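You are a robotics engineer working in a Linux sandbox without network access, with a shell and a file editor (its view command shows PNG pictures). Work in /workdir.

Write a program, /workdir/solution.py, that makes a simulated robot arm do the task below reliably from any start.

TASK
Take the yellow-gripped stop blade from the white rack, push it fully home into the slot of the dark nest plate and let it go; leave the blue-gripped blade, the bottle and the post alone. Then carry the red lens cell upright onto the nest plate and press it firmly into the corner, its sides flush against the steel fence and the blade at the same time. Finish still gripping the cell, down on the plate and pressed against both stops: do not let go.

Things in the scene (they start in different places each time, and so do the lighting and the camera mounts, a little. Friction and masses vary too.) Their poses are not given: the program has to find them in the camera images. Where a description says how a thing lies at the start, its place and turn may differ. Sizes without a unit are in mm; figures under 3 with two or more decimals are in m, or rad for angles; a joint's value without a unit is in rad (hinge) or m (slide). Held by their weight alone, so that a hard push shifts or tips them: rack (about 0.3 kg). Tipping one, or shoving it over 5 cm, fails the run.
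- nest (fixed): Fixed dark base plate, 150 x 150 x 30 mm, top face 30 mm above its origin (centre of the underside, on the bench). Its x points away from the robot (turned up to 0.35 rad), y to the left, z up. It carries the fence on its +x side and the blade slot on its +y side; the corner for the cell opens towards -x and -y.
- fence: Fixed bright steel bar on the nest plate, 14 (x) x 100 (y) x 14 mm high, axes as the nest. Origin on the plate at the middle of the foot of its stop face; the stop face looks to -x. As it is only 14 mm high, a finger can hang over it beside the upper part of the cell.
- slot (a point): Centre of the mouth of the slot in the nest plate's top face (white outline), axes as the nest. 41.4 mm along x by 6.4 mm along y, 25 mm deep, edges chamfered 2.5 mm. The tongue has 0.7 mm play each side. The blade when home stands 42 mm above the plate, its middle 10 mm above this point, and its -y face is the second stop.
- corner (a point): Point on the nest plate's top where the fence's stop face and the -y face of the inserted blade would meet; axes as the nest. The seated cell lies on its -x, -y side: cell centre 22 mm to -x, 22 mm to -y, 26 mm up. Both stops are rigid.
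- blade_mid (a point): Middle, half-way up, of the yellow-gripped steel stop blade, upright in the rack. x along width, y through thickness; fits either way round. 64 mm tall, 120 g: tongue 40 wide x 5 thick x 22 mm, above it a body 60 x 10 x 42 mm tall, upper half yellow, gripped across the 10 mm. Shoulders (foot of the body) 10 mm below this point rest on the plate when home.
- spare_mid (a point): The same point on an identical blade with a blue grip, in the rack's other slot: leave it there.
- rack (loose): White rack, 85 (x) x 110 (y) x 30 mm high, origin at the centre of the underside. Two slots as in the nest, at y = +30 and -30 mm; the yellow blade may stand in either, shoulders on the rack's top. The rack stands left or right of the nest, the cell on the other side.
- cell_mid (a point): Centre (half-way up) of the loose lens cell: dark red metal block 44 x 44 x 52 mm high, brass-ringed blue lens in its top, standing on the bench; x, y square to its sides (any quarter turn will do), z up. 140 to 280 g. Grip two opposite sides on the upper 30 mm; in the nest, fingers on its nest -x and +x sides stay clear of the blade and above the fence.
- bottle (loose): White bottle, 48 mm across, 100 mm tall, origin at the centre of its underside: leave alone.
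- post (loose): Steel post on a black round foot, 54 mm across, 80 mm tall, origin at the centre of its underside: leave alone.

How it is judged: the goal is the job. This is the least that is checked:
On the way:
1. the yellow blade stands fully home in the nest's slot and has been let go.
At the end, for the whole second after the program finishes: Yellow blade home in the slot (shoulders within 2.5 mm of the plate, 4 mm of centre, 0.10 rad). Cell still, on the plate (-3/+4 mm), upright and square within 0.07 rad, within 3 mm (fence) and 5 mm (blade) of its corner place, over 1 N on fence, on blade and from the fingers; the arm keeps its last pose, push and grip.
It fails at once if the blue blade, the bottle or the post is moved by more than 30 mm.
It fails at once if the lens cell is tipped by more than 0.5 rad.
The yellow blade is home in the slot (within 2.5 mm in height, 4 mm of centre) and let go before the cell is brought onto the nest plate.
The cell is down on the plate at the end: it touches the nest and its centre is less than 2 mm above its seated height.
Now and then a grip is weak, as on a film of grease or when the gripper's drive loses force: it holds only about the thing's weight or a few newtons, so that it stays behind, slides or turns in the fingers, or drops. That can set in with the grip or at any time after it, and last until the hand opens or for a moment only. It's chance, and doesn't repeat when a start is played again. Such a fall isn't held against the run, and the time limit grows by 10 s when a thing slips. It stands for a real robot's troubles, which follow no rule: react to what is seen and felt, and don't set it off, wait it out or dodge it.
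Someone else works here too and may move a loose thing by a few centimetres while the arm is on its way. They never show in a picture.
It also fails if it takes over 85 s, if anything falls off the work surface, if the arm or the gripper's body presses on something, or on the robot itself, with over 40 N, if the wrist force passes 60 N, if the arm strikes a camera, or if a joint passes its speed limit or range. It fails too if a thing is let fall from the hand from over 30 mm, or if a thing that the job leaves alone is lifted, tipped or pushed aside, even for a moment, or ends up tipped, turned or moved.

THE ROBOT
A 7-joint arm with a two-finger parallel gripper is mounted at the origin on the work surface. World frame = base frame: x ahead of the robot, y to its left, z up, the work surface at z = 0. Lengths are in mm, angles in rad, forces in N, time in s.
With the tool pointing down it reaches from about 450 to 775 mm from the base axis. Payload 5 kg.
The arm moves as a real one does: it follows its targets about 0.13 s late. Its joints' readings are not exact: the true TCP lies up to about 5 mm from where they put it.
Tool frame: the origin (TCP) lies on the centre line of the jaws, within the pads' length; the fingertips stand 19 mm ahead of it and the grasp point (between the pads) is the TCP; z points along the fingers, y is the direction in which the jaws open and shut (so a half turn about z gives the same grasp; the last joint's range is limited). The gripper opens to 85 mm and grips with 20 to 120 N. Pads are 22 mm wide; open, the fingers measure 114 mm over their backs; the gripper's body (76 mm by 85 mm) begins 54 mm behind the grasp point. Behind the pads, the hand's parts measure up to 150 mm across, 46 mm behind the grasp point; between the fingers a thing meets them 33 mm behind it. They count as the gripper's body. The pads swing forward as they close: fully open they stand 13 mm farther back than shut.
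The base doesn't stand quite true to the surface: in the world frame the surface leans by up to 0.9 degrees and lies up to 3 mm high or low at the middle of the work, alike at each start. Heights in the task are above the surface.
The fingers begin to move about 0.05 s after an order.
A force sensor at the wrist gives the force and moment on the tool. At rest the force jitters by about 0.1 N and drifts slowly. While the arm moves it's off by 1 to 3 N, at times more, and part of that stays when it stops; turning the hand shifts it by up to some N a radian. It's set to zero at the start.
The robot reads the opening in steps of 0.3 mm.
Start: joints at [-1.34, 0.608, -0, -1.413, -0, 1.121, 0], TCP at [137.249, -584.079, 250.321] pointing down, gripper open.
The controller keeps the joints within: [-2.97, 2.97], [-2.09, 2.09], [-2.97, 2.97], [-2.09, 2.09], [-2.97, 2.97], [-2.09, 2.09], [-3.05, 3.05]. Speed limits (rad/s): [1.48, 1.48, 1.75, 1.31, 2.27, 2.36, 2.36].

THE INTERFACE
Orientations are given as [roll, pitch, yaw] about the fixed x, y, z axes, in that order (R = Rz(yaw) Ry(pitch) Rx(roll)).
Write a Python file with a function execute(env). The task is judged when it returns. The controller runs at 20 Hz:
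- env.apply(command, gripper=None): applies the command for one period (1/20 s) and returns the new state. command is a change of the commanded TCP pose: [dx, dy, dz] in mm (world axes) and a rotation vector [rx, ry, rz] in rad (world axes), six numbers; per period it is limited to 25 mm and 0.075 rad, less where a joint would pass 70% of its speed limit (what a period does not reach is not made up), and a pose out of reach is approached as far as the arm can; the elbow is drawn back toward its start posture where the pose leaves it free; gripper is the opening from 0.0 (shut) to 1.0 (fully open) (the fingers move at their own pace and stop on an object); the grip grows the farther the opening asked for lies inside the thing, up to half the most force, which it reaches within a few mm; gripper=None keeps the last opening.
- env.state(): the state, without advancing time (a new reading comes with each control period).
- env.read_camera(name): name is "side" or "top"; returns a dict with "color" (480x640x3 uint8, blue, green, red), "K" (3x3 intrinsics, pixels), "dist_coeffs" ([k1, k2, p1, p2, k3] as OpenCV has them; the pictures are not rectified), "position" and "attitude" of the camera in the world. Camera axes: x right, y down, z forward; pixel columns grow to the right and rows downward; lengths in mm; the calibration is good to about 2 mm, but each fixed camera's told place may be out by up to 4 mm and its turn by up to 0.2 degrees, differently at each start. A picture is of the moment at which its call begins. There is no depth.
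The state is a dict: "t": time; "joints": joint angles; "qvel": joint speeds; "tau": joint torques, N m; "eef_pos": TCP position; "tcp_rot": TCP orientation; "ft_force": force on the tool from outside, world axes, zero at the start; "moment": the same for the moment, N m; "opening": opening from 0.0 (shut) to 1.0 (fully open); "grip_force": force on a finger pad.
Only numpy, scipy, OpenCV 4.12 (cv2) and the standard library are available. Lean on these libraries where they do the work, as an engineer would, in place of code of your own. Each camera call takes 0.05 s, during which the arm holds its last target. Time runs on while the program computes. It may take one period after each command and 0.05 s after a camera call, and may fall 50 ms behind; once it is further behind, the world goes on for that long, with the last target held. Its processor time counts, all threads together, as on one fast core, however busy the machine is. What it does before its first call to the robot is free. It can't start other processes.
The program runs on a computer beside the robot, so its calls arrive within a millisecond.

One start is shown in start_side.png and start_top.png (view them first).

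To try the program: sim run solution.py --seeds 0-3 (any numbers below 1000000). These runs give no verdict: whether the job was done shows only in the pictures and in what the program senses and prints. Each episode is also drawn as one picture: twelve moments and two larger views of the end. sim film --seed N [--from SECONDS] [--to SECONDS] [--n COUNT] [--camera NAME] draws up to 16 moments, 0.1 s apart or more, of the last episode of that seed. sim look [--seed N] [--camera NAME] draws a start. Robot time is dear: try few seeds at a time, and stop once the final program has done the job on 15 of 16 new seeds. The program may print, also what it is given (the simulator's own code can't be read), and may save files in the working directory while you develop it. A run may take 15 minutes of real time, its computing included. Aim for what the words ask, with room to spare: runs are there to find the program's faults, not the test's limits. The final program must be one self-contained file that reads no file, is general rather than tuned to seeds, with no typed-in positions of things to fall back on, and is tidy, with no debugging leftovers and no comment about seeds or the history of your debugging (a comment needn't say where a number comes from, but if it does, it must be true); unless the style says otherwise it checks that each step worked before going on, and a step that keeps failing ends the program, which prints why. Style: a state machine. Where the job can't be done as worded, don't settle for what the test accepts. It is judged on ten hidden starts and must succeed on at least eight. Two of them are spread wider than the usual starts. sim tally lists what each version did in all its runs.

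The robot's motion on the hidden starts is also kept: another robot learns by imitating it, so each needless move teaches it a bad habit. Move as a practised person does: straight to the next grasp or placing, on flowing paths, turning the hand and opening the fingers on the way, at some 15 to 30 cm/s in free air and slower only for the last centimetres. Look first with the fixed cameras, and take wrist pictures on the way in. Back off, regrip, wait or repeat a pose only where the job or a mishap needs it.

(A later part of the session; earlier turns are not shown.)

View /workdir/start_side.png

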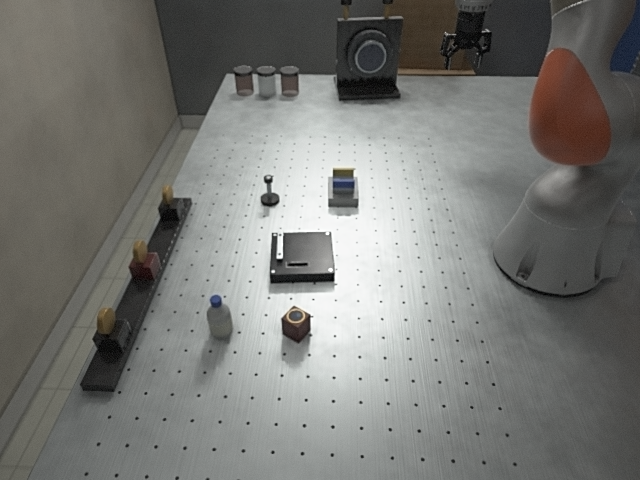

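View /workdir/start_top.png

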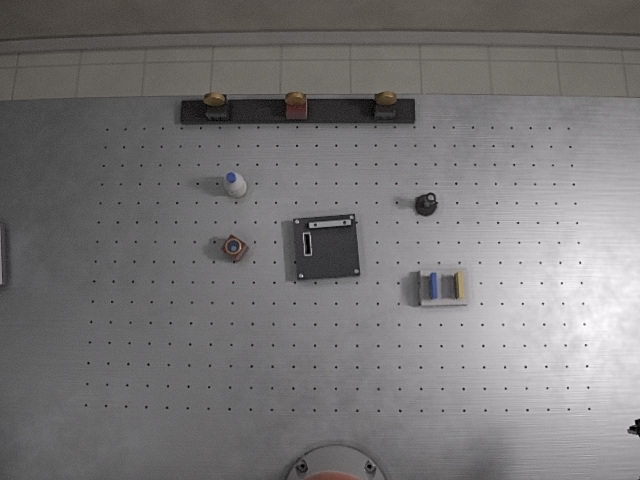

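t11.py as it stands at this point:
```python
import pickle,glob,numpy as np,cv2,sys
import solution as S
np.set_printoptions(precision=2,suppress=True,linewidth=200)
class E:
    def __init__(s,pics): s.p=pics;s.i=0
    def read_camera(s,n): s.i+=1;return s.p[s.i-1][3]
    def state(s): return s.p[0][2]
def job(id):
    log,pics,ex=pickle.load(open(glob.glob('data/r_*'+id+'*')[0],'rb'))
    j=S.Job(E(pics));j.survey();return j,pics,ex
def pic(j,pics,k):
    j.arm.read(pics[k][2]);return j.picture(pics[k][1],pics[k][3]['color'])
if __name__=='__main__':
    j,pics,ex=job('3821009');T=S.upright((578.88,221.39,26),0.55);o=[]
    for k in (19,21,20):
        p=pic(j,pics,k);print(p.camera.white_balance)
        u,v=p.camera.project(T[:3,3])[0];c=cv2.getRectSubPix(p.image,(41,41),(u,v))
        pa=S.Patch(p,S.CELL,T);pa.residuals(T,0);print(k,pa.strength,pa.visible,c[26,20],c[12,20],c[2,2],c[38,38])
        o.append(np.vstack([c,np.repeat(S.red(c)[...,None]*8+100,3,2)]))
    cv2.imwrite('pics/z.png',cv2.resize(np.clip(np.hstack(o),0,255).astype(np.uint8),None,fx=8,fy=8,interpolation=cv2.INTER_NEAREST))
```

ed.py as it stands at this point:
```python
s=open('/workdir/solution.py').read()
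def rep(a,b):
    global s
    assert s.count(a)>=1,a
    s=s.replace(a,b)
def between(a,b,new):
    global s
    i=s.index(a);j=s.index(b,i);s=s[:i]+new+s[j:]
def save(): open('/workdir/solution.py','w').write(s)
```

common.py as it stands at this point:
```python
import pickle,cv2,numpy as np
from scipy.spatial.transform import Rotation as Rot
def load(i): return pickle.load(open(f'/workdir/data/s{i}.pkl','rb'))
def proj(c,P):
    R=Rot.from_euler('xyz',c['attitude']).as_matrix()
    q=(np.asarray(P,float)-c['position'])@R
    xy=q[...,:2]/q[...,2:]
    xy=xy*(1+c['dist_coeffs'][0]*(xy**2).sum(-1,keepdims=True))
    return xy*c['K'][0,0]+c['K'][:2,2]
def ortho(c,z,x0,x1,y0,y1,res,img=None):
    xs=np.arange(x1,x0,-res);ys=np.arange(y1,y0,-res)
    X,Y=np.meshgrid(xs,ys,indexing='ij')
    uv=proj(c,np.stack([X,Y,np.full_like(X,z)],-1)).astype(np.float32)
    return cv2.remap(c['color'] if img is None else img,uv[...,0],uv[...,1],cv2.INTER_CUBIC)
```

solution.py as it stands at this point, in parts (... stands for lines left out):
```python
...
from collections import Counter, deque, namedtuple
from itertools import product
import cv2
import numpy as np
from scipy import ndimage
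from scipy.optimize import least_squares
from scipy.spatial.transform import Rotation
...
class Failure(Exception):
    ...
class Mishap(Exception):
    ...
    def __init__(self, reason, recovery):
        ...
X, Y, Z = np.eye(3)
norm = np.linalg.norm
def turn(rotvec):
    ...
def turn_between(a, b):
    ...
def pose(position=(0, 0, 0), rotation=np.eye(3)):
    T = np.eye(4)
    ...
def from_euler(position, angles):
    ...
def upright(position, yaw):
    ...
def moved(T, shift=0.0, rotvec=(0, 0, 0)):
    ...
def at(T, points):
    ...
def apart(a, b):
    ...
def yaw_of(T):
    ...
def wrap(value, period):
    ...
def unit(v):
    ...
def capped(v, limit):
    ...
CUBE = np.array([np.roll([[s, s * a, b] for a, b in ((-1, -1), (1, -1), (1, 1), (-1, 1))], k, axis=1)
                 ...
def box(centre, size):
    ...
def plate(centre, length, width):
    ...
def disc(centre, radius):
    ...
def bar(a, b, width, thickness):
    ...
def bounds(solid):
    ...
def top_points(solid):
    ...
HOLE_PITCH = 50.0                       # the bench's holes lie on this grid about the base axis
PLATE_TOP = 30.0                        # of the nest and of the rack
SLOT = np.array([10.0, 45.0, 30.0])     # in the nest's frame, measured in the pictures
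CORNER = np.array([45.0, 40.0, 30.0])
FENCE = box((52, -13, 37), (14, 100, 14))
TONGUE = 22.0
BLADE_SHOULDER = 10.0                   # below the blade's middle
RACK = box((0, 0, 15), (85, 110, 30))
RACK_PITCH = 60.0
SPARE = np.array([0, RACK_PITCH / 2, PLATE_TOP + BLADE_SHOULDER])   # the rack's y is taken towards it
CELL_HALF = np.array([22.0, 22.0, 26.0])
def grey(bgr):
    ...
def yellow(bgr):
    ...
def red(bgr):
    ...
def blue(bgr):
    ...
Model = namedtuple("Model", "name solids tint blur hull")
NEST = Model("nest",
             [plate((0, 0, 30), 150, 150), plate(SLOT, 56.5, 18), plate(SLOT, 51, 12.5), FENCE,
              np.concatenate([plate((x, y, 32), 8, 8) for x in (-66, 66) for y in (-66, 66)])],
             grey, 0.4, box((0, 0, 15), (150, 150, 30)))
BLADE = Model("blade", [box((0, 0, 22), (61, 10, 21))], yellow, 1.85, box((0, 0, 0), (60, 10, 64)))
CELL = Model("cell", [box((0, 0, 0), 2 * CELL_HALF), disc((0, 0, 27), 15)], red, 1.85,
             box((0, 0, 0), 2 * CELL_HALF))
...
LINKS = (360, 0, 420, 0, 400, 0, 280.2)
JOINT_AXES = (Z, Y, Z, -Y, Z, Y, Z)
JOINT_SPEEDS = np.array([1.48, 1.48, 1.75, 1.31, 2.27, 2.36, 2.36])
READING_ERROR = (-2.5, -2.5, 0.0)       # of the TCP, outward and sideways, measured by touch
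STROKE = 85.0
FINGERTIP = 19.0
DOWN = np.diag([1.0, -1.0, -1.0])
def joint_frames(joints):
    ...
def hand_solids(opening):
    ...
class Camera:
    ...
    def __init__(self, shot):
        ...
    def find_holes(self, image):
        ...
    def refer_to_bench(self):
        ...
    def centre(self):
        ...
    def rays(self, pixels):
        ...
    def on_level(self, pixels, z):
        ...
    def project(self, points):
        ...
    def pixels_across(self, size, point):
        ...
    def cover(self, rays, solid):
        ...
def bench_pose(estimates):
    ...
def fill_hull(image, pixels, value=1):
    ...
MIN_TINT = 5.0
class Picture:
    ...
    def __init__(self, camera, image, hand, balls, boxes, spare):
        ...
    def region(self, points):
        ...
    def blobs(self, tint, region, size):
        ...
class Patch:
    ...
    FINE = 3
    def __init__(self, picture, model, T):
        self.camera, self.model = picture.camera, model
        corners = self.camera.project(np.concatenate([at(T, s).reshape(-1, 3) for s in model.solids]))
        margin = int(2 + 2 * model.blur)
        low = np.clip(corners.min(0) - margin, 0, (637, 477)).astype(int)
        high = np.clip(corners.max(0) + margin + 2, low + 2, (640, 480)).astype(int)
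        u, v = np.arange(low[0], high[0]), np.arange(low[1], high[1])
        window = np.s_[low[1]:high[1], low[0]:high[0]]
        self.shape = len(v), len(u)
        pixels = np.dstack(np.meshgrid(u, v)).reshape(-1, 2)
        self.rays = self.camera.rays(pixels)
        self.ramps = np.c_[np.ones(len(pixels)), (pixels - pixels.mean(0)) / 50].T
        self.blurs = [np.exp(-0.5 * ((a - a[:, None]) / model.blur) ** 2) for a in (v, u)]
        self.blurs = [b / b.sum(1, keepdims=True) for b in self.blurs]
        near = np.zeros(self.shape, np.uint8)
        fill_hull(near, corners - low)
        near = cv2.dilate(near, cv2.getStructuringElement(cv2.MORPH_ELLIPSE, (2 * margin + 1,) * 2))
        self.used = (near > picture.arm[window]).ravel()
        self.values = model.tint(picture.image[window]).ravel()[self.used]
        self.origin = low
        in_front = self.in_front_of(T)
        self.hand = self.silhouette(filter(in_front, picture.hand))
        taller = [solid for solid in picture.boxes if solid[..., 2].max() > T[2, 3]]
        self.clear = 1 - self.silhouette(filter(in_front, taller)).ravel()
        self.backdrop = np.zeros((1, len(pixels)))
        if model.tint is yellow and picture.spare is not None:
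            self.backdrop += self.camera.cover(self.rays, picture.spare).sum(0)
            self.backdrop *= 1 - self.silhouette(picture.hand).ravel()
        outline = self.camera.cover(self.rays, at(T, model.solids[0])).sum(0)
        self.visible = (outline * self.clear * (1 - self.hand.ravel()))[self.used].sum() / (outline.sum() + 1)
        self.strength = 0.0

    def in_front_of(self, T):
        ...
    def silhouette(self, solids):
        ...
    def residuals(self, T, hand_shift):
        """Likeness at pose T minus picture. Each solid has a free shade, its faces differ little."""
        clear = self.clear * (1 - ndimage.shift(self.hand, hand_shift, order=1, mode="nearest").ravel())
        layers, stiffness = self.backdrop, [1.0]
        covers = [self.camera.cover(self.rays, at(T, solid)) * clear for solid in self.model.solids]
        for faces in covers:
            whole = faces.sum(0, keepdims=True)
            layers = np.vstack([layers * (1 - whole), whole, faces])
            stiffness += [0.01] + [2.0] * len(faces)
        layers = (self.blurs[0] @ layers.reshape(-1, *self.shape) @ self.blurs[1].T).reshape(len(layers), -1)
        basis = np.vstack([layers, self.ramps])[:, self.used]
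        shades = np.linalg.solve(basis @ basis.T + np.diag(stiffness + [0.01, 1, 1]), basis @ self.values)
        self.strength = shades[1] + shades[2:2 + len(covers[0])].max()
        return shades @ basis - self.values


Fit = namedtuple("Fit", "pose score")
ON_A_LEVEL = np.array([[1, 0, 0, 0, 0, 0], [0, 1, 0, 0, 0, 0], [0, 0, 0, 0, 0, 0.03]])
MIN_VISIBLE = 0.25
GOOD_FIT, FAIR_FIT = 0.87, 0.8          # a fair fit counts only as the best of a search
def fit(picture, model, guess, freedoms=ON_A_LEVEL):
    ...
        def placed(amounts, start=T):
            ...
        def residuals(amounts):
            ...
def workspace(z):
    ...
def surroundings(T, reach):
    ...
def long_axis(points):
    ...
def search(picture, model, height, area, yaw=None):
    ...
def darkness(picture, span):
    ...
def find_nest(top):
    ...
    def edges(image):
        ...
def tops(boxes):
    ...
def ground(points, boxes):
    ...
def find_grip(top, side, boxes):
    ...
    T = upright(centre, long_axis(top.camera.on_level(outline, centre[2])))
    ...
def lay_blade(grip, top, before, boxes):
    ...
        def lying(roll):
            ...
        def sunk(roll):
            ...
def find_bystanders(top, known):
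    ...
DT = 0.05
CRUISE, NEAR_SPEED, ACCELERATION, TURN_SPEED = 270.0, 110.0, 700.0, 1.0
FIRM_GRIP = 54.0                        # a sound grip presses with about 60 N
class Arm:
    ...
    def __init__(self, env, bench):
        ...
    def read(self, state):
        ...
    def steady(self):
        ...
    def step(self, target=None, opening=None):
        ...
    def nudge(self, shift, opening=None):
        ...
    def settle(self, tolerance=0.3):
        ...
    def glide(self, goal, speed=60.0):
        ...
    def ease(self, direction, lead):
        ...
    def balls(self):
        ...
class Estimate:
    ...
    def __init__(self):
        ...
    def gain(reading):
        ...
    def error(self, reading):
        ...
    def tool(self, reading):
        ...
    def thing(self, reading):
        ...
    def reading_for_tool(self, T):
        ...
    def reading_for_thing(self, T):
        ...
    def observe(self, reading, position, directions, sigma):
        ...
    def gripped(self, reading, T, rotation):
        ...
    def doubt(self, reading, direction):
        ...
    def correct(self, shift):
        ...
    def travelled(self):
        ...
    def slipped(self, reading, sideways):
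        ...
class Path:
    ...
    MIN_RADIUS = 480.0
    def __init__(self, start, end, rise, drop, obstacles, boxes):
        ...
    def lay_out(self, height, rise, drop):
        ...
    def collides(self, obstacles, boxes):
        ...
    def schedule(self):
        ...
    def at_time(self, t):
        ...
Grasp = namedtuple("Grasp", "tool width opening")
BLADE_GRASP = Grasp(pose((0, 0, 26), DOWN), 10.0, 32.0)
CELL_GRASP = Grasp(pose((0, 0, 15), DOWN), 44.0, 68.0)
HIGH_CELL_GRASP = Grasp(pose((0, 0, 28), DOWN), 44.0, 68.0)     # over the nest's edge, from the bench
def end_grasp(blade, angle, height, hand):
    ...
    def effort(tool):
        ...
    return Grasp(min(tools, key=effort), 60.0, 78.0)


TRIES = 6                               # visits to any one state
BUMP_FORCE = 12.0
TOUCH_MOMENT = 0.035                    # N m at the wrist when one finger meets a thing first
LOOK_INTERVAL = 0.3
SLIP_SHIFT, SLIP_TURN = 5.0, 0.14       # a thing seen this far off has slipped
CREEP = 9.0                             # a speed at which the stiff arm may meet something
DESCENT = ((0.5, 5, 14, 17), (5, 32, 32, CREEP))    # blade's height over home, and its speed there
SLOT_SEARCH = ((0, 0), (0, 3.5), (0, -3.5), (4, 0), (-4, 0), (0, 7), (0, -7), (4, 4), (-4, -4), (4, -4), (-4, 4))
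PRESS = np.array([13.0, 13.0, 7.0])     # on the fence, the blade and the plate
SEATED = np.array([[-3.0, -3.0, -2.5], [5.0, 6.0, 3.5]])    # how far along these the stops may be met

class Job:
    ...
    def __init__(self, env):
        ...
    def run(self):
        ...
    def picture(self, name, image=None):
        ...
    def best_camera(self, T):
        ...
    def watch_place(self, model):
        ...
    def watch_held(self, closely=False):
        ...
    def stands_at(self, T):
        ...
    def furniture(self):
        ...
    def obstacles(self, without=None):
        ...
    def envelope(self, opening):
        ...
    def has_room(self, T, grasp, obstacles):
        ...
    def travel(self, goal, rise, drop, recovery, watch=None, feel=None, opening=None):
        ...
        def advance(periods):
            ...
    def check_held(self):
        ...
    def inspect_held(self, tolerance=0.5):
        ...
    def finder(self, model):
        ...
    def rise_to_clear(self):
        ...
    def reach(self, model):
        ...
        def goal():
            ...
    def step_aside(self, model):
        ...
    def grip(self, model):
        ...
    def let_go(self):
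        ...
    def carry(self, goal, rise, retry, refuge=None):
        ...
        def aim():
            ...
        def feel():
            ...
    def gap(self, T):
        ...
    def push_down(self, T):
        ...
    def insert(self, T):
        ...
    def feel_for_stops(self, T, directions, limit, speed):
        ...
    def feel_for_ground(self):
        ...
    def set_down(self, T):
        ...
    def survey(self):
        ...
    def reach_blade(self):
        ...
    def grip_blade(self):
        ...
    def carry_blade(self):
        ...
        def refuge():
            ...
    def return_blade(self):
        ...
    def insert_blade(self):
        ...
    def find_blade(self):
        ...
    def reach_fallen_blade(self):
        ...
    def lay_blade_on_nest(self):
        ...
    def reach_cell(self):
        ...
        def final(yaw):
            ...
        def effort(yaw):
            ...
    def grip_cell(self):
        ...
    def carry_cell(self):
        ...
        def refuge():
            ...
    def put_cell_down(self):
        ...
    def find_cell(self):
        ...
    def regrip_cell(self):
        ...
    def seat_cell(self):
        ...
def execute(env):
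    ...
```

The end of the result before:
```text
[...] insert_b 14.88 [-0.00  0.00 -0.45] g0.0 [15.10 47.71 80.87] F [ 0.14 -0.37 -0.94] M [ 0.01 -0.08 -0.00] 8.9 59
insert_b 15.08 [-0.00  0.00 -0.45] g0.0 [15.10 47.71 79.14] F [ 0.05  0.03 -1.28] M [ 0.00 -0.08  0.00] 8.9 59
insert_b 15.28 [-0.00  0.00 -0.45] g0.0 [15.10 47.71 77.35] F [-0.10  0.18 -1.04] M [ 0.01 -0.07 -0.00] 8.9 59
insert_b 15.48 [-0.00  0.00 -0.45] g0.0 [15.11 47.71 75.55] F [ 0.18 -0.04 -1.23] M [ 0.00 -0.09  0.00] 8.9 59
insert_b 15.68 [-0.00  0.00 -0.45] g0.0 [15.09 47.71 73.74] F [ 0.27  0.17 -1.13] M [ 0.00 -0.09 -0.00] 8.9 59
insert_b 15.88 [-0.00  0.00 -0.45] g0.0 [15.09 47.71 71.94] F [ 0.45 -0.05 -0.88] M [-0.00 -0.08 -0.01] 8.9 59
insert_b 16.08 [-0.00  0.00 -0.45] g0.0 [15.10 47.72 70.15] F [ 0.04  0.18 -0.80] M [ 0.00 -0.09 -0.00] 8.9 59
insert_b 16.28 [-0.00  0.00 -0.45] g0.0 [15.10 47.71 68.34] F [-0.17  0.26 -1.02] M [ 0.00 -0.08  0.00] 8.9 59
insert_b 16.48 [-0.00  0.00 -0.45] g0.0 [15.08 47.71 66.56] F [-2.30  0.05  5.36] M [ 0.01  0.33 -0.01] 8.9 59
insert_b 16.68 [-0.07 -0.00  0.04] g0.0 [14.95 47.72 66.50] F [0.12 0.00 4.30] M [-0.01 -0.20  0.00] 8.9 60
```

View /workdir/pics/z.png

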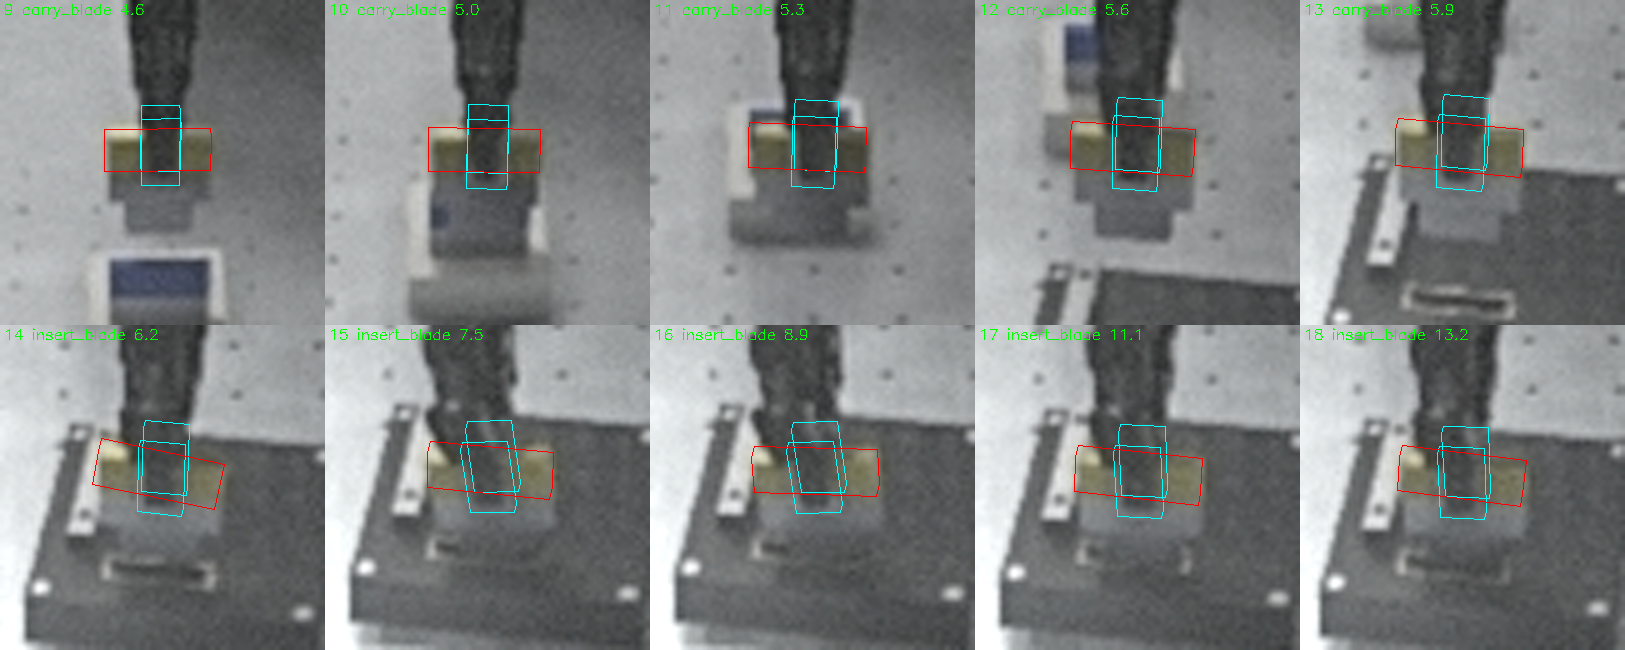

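```bash
cd /workdir && cat > t14.py <<'E'
from t11 import *
seen=set();cases=[]
for f in sorted(glob.glob('data/r_*'))[::-1]:
    try: log,pics,ex=pickle.load(open(f,'rb'));key=tuple((ex['nest'][:2,3]/8).round())
    except Exception: continue
    if key in seen: continue
    tags=[l[0] for l in log]
    if 'reach_cell' not in tags or 'find_blade' in tags: continue
    t=[(l[3]['grip_force'],l[2]) for l in log if l[0]=='insert_blade']
    if any(g<57.5 or g>70 for g,c in t[:6]): continue
    ks=[k for k,p in enumerate(pics) if p[0]=='insert_blade'];k=ks[0]
    x=[q for q in ex['fits'] if q[2]==ks[-1]][0][6];x0=[q for q in ex['fits'] if q[2]==k][0]
    j=S.Job(E(pics));j.survey();j.estimate.x=x0[6];j.estimate.rotation=S.DOWN.T
    seen.add(key);row=[]
    for kk in (k-3,k-2,k-1,k):
        p=pic(j,pics,kk);row.append((p,j.estimate.thing(j.arm.pose),j.arm.pose))
    # touch-based truth along the blade: reading at the bottom of the slot
    s=[l[3] for l in log if l[0]=='insert_blade' and l[2]==0][-1];j.arm.read(s)
    home=ex['nest']@S.pose(S.SLOT+10*S.Z);true=(home-j.estimate.thing(j.arm.pose))[:3,3]@ex['nest'][:3,:3]
    cases.append((f[-14:-7],row,true))
pickle.dump(cases,open('data/close_cases.pkl','wb'))
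E
python3 t14.py; cat > t15.py <<'E'
from t11 import *
from scipy import ndimage
cases=pickle.load(open('data/close_cases.pkl','rb'))
def make(k):
  def residuals(self,T,hand_shift):
    clear=self.clear*(1-ndimage.shift(self.hand,hand_shift,order=1,mode="nearest").ravel())
    layers,stiffness=self.backdrop,[1.0]
    covers=[self.camera.cover(self.rays,S.at(T,solid))*clear for solid in self.model.solids]
    for faces in covers:
        whole=faces.sum(0,keepdims=True)
        layers=np.vstack([layers*(1-whole),whole,faces,faces*self.ramps[1]*5])
        stiffness+=[0.01]+[2.0]*len(faces)+[k]*len(faces)
    layers=(self.blurs[0]@layers.reshape(-1,*self.shape)@self.blurs[1].T).reshape(len(layers),-1)
    basis=np.vstack([layers,self.ramps])[:,self.used]
    shades=np.linalg.solve(basis@basis.T+np.diag(stiffness+[0.01,1,1]),basis@self.values)
    self.strength=shades[1]+shades[2:2+len(covers[0])].max()
    return shades@basis-self.values
  return residuals
for f,row,true in cases:
    o=[]
    for k in (1e6,1.0,0.1):
        S.Patch.residuals=make(k);p,T,rd=row[-1]
        sight=S.unit(T[:3,3]-p.camera.centre);sw=S.unit(np.cross(sight,S.Z));ac=np.array([sw,np.cross(sw,sight)]);jaw=rd[:3,1]
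        r=S.fit(p,S.BLADE,T,np.vstack([np.c_[ac,np.zeros((2,3))],np.r_[0,0,0,.03*jaw]]))
        c=np.array([0,0,22.]);sh=S.at(r.pose,c)-S.at(T,c)
        o+=[np.r_[sh[0],ac[1]@sh,10*S.turn_between(T,r.pose)@jaw,r.score]]
    print(f,'true',true,*o)
E
python3 t15.py
```

```text
2984367 true [-0.85 -0.15 -0.51] [2.65 0.13 1.41 0.95] [0.62 0.89 0.07 0.99] [0.4  0.89 0.03 0.99]
2182290 true [-0.79  0.1  -0.32] [-1.98 -0.25  0.32  0.97] [-0.48 -0.47  0.15  0.99] [-0.41 -0.47  0.17  0.99]
3769135 true [-1.17  0.   -9.06] [-1.38 -6.37 -0.62  0.97] [-0.32 -6.71 -0.08  0.99] [-0.31 -6.71 -0.05  0.99]
3417100 true [  1.31  -0.66 -23.43] [-0.32  0.81  0.27  0.98] [ 0.47  0.44 -0.18  0.98] [ 1.24  0.29 -0.29  0.98]
2281676 true [-0.13 -0.86  0.63] [-0.8   1.75  0.73  0.98] [ 0.34  0.59 -0.2   0.99] [ 1.49  0.73 -0.16  0.99]
3835297 true [-0.57 -0.2  -0.69] [-1.25 -0.16  0.57  0.99] [-0.08 -0.86 -0.18  0.99] [ 0.44 -0.8  -0.17  0.99]
7891564 true [ 0.01 -0.07  0.38] [ 0.71 -0.4  -0.65  0.99] [ 0.38 -0.61 -0.27  0.99] [ 0.67 -0.61 -0.25  0.99]
1472052 true [-0.21  0.11  0.92] [-0.6  -0.3  -0.04  0.98] [-0.71 -0.31 -0.06  0.98] [-1.38 -0.32 -0.01  0.98]
1642233 true [-0.39  0.15 -0.61] [-0.79 -0.67  0.04  0.97] [ 0.36 -0.68  0.28  0.99] [ 0.31 -0.68  0.46  0.99]
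7998417 true [-1.13 -1.19 -0.08] [-2.22  0.8   0.24  0.99] [-1.65  0.23 -0.29  0.99] [-1.39  0.31 -0.28  0.99]
3164621 true [-0.37 -0.26  0.9 ] [-0.78  0.34  0.02  0.99] [-0.47  0.28 -0.13  0.99] [-0.37  0.28 -0.14  0.99]
2767528 true [-1.09 -0.57  0.2 ] [ 0.85  0.93 -0.88  0.97] [-0.75  0.1   0.06  0.99] [-0.76  0.11  0.05  0.99]
7633637 true [-0.61 -0.26  0.14] [-0.75 -0.16 -0.36  0.98] [-1.24 -0.38 -0.42  0.98] [-1.78 -0.41 -0.32  0.98]
```

```bash
cd /workdir && cat > e1.py <<'E'
from ed import *
rep('''        self.blurs = [np.exp(''','''        ends = self.camera.project(at(T, [-X, X]))
        self.lengthwise = (pixels - ends[0]) @ unit(ends[1] - ends[0]) / 10 * (model.tint is yellow)
        self.blurs = [np.exp(''')
rep('''        """Likeness at pose T minus picture. Each solid has a free shade, its faces differ little."""
''','''        """Likeness at pose T minus picture.

        Each solid has a free shade, from which its faces differ little. The yellow grip's shade
        may also change along it, as the hand's shadow often falls on one end."""
''')
rep('''        layers = (self.blurs[0] @''','''        layers = np.vstack([layers, covers[0] * self.lengthwise])
        stiffness += [1.0] * len(covers[0])
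        layers = (self.blurs[0] @''')
rep('''SLIP_SHIFT, SLIP_TURN = 5.0, 0.14 ''','''SLIP_SHIFT, SLIP_TURN = 5.0, 0.16 ''')
save()
E
python3 e1.py; sed -i 's/for k in (1e6,1.0,0.1):/for k in (0,):/; s/S.Patch.residuals=make(k);//' t15.py; python3 t15.py; python3 - <<'E'
import sys;sys.path.insert(0,'/workdir')
import solution as S,numpy as np,time
from common import load
np.set_printoptions(precision=2,suppress=True,linewidth=200)
class E:
    def __init__(s,d): s.d=d
    def read_camera(s,n): return s.d[n][0]
    def state(s): return s.d['state']
xy=lambda T:np.r_[T[:2,3],np.degrees(S.yaw_of(T))]
for i in range(14):
    j=S.Job(E(load(i)));t=time.process_time();j.survey();t=time.process_time()-t;T=j.places['blade']
    f=S.fit(j.picture('side'),S.BLADE,T);g=S.fit(j.picture('top'),S.BLADE,T);print(i,round(t,2),xy(f.pose)-xy(T),xy(g.pose)-xy(T))
E
```

```text
2984367 true [-0.85 -0.15 -0.51] [0.57 0.83 0.07 0.99]
2182290 true [-0.79  0.1  -0.32] [-0.49 -0.5   0.15  0.99]
3769135 true [-1.17  0.   -9.06] [-0.31 -6.74 -0.08  0.99]
3417100 true [  1.31  -0.66 -23.43] [ 0.36  0.49 -0.17  0.98]
2281676 true [-0.13 -0.86  0.63] [ 0.36  0.71 -0.18  0.99]
3835297 true [-0.57 -0.2  -0.69] [-0.07 -0.82 -0.17  0.99]
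7891564 true [ 0.01 -0.07  0.38] [ 0.46 -0.61 -0.29  0.99]
1472052 true [-0.21  0.11  0.92] [-0.68 -0.31 -0.05  0.98]
1642233 true [-0.39  0.15 -0.61] [ 0.35 -0.69  0.28  0.99]
7998417 true [-1.13 -1.19 -0.08] [-1.76  0.28 -0.29  0.99]
3164621 true [-0.37 -0.26  0.9 ] [-0.48  0.28 -0.13  0.99]
2767528 true [-1.09 -0.57  0.2 ] [-0.75  0.09  0.06  0.99]
7633637 true [-0.61 -0.26  0.14] [-1.15 -0.35 -0.43  0.98]
0 0.42 [0.48 0.89 0.55] [-0.04  0.07  0.07]
1 0.4 [ 0.45 -0.06 -0.36] [ 0.1  -0.15 -0.05]
2 0.2 [ 0.68  0.46 -0.65] [-0.02  0.04 -0.01]
3 0.19 [0.48 0.48 1.45] [-0.   -0.02 -0.  ]
4 0.31 [ 0.93 -1.89  1.32] [ 0.06 -0.01 -0.11]
5 0.2 [-0.16  0.05  0.1 ] [0.   0.   0.01]
6 0.22 [-0.08  0.04 -0.47] [-0.04 -0.03 -0.01]
7 0.22 [ 0.58 -0.84  1.35] [-0.02  0.08 -0.04]
8 0.22 [ 0.05 -0.74 -0.14] [-0.07 -0.02 -0.03]
9 0.21 [ 0.57  0.29 -0.15] [ 0.02 -0.01 -0.01]
10 0.39 [-0.67 -0.08 -0.14] [ 0.02  0.09 -0.05]
11 0.38 [-0.66 -0.9  -1.13] [-0.01 -0.    0.01]
12 0.23 [-0.88  0.31  0.84] [ 0.    0.04 -0.06]
13 0.22 [ 0.82  0.42 -0.18] [-0.   -0.01 -0.  ]
```

```bash
cd /workdir && cat grab.py common.py | head -40
```

```text
import numpy as np, pickle, time, os
def execute(env):
    s=env.state()
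    out={'state':s}
    for n in ('top','side'):
        out[n]=[env.read_camera(n) for i in range(3)]
    k=len(os.listdir('/workdir/data'))
    name='/workdir/data/g_%d.pkl'%time.time_ns()
    pickle.dump(out,open(name,'wb'))
    print(name)
    print(s)
    for n in ('top','side'):
        print({k:v for k,v in out[n][0].items() if k!='color'})
import pickle,cv2,numpy as np
from scipy.spatial.transform import Rotation as Rot
def load(i): return pickle.load(open(f'/workdir/data/s{i}.pkl','rb'))
def proj(c,P):
    R=Rot.from_euler('xyz',c['attitude']).as_matrix()
    q=(np.asarray(P,float)-c['position'])@R
    xy=q[...,:2]/q[...,2:]
    xy=xy*(1+c['dist_coeffs'][0]*(xy**2).sum(-1,keepdims=True))
    return xy*c['K'][0,0]+c['K'][:2,2]
def ortho(c,z,x0,x1,y0,y1,res,img=None):
    xs=np.arange(x1,x0,-res);ys=np.arange(y1,y0,-res)
    X,Y=np.meshgrid(xs,ys,indexing='ij')
    uv=proj(c,np.stack([X,Y,np.full_like(X,z)],-1)).astype(np.float32)
    return cv2.remap(c['color'] if img is None else img,uv[...,0],uv[...,1],cv2.INTER_CUBIC)
```

```bash
cd /workdir && cat > grab2.py <<'E'
import pickle,time
def execute(env):
    out={'state':env.state()}
    for n in ('top','side'): out[n]=[env.read_camera(n)]
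    pickle.dump(out,open('/workdir/data/g_%d.pkl'%time.time_ns(),'wb'))
E
sim run grab2.py --seeds 200-223 | tail -1; cat > t16.py <<'E'
import solution as S,numpy as np,time,glob,pickle,cv2
np.set_printoptions(precision=1,suppress=True,linewidth=200)
class E:
    def __init__(s,d): s.d=d
    def read_camera(s,n): return s.d[n][0]
    def state(s): return s.d['state']
pol=lambda p:'(%4.0f %5.2f)'%(np.hypot(p[0],p[1]),np.arctan2(p[1],p[0]))
ims=[]
for i,f in enumerate(sorted(glob.glob('data/g_*'))):
    j=S.Job(E(pickle.load(open(f,'rb'))))
    try: j.survey()
    except S.Failure as e: print(i,'FAIL',e);continue
    top=j.first_look;r=j.rack;j.rack=None;side=j.picture('side');j.rack=r;side2=j.picture('side');o=[]
    for m,T,p in((S.NEST,j.nest,side),(S.BLADE,j.places['blade'],side2),(S.CELL,j.places['cell'],side2)):
        f=S.fit(p,m,T,S.ON_A_LEVEL[:2]);g=S.fit(top,m,T);pa=S.Patch(top,m,T);pa.residuals(T,0)
        o+=['|',pol(T[:3,3]),'%.2f'%g.score,'%3.0f'%pa.strength,*((((f.pose-T)[:2,3]),'%.2f'%f.score) if f else [None])]
    print(i,[len(c.holes) for c in j.cameras.values()],*o)
    im=np.clip(top.image,0,255).astype(np.uint8)
    for T,s in j.furniture()+[(j.places['cell'],S.CELL.hull)]+[(S.pose(b),S.plate((0,0,0),50,50)) for b in j.bystanders]:
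        cv2.polylines(im,[cv2.convexHull(top.camera.project(S.at(T,s)).astype(np.int32))],True,(0,255,0),1)
    ims.append(im[90:390,110:510])
ims+=[ims[0]*0]*(-len(ims)%5)
cv2.imwrite('pics/z.png',np.vstack([np.hstack(ims[i:i+5]) for i in range(0,len(ims),5)]))
E
python3 t16.py
```

View /workdir/pics/z.png

```text
24 run
0 [356, 220] | ( 626  0.11) 0.84 -58 [0.2 0.4] 0.72 | ( 687  0.56) 1.00  61 [-0.5  0.1] 1.00 | ( 560 -0.63) 0.97  20 [ 1.1 -3.5] 0.96
1 [349, 207] | ( 493  0.23) 0.82 -46 [0.5 0.6] 0.74 | ( 457 -0.37) 0.99  34 [-0.4  1.3] 1.00 | ( 609  0.50) 0.95  16 [-0.3 -0.1] 0.97
2 [352, 215] | ( 584  0.06) 0.86 -72 [0.3 0.7] 0.70 | ( 593  0.55) 0.99  65 [-0.1 -0.1] 0.99 | ( 502 -0.39) 0.96  30 [-0.2 -1.3] 0.96
3 [343, 219] | ( 596  0.00) 0.84 -61 [0.7 1.4] 0.71 | ( 597  0.42) 1.00  51 [0.1 0.1] 1.00 | ( 686 -0.48) 0.96  27 [ 1.  -2.9] 0.97
4 [345, 224] | ( 552  0.26) 0.76 -66 [0.4 0.7] 0.71 | ( 558  0.67) 0.99  39 [0.1 0.8] 1.00 | ( 630 -0.39) 0.95  20 [ 0.5 -2.5] 0.97
5 [342, 231] | ( 560  0.02) 0.76 -67 [0.4 0.5] 0.69 | ( 546  0.49) 0.99  43 [ 0.2 -0. ] 0.99 | ( 510 -0.26) 0.95  24 [ 0.3 -1.1] 0.98
6 [368, 213] | ( 476 -0.03) 0.86 -56 [0.2 0.7] 0.73 | ( 518 -0.58) 0.99  27 [ 1.2 -2.9] 0.98 | ( 578  0.54) 0.98  23 [0.2 0.5] 0.96
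7 [362, 207] | ( 597  0.16) 0.79 -65 [0.5 0.5] 0.72 | ( 596 -0.20) 0.99  47 [ 1.2 -0.3] 1.00 | ( 628  0.37) 0.96  24 [-0.1  0.1] 0.97
8 [369, 196] | ( 496  0.08) 0.86 -50 [-0.   0.7] 0.66 | ( 506 -0.62) 1.00  43 [-0.5 -1.7] 0.99 | ( 598  0.62) 0.98  20 [0.4 0.4] 0.97
9 [357, 218] | ( 571 -0.07) 0.79 -53 [0.5 0.8] 0.67 | ( 583 -0.54) 0.99  45 [ 0.9 -1.3] 1.00 | ( 575  0.47) 0.96  20 [0.4 0.7] 0.97
10 [356, 185] | ( 520 -0.16) 0.78 -67 [0.6 0.4] 0.70 | ( 628 -0.67) 1.00  50 [ 0.1 -4.4] 1.00 | ( 629  0.55) 0.97  23 [0.1 0.5] 0.96
11 [362, 204] | ( 527  0.04) 0.79 -48 [-0.1  0.1] 0.67 | ( 594  0.65) 1.00  58 [0.1 0.5] 1.00 | ( 521 -0.68) 0.97  28 [-0.  -1.6] 0.97
12 [346, 188] | ( 574 -0.15) 0.74 -20 [0.4 0.3] 0.71 | ( 616 -0.62) 0.99  37 [-0.4  0. ] 1.00 | ( 472  0.29) 0.96  16 [-0.5 -0.1] 0.97
13 [362, 201] | ( 585  0.05) 0.84 -67 [0.4 0.7] 0.68 | ( 587  0.49) 0.99  46 [-0.1  0.5] 1.00 | ( 515 -0.51) 0.97  23 [-0.3 -2.1] 0.98
14 [360, 176] | ( 449  0.22) 0.85 -45 [0.9 2.7] 0.76 | ( 445 -0.29) 0.99  33 [-1.   0.4] 0.98 | ( 494  0.58) 0.96  14 [-0.   0.7] 0.94
15 [361, 190] | ( 526 -0.22) 0.78 -37 [0.5 0.7] 0.74 | ( 495  0.42) 0.99  32 [ 0. -0.] 0.99 | ( 594 -0.64) 0.97  18 [-0.4 -2.9] 0.96
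16 [360, 201] | ( 640  0.20) 0.79 -45 [0.4 0.5] 0.80 | ( 559 -0.40) 0.99  29 [-0.   0.2] 1.00 | ( 510  0.57) 0.97  20 [0.5 0.5] 0.97
17 [350, 220] | ( 617 -0.08) 0.83 -57 [0.5 0.2] 0.65 | ( 679 -0.52) 1.00  34 [ 0.9 -2.2] 0.99 | ( 620  0.59) 0.96  20 [0.9 0.6] 0.95
18 [346, 209] | ( 543  0.00) 0.78 -37 [0.4 0.8] 0.72 | ( 582 -0.57) 0.99  35 [0.3 0.7] 1.00 | ( 616  0.53) 0.94  19 [0.3 1.1] 0.97
19 [374, 237] | ( 667  0.08) 0.83 -34 [0.7 1.3] 0.72 | ( 668 -0.29) 0.99  48 [ 0.8 -0.3] 0.99 | ( 578  0.43) 0.97  20 [ 0.1 -0.3] 0.95
20 [344, 226] | ( 598 -0.21) 0.80 -51 [0.8 3.5] 0.70 | ( 703 -0.64) 0.99  25 [ 0.6 -4.8] 0.99 | ( 617  0.51) 0.96  15 [-0.7  0.2] 0.93
21 [352, 210] | ( 576 -0.23) 0.85 -46 [0.6 1. ] 0.78 | ( 522  0.29) 0.99  40 [0.3 0. ] 1.00 | ( 458 -0.44) 0.97  19 [-0.2 -2.1] 0.98
22 [360, 217] | ( 433  0.08) 0.82 -46 [0.8 0.9] 0.74 | ( 501  0.50) 1.00  37 [-0.4  0.1] 1.00 | ( 566 -0.74) 0.96  16 [-0.3 -3.2] 0.99
23 [344, 203] | ( 487 -0.25) 0.86 -60 [0.2 0.6] 0.76 | ( 519 -0.72) 1.00  36 [-0.1  0.4] 1.00 | ( 650  0.41) 0.96  20 [0.7 0.4] 0.97
```

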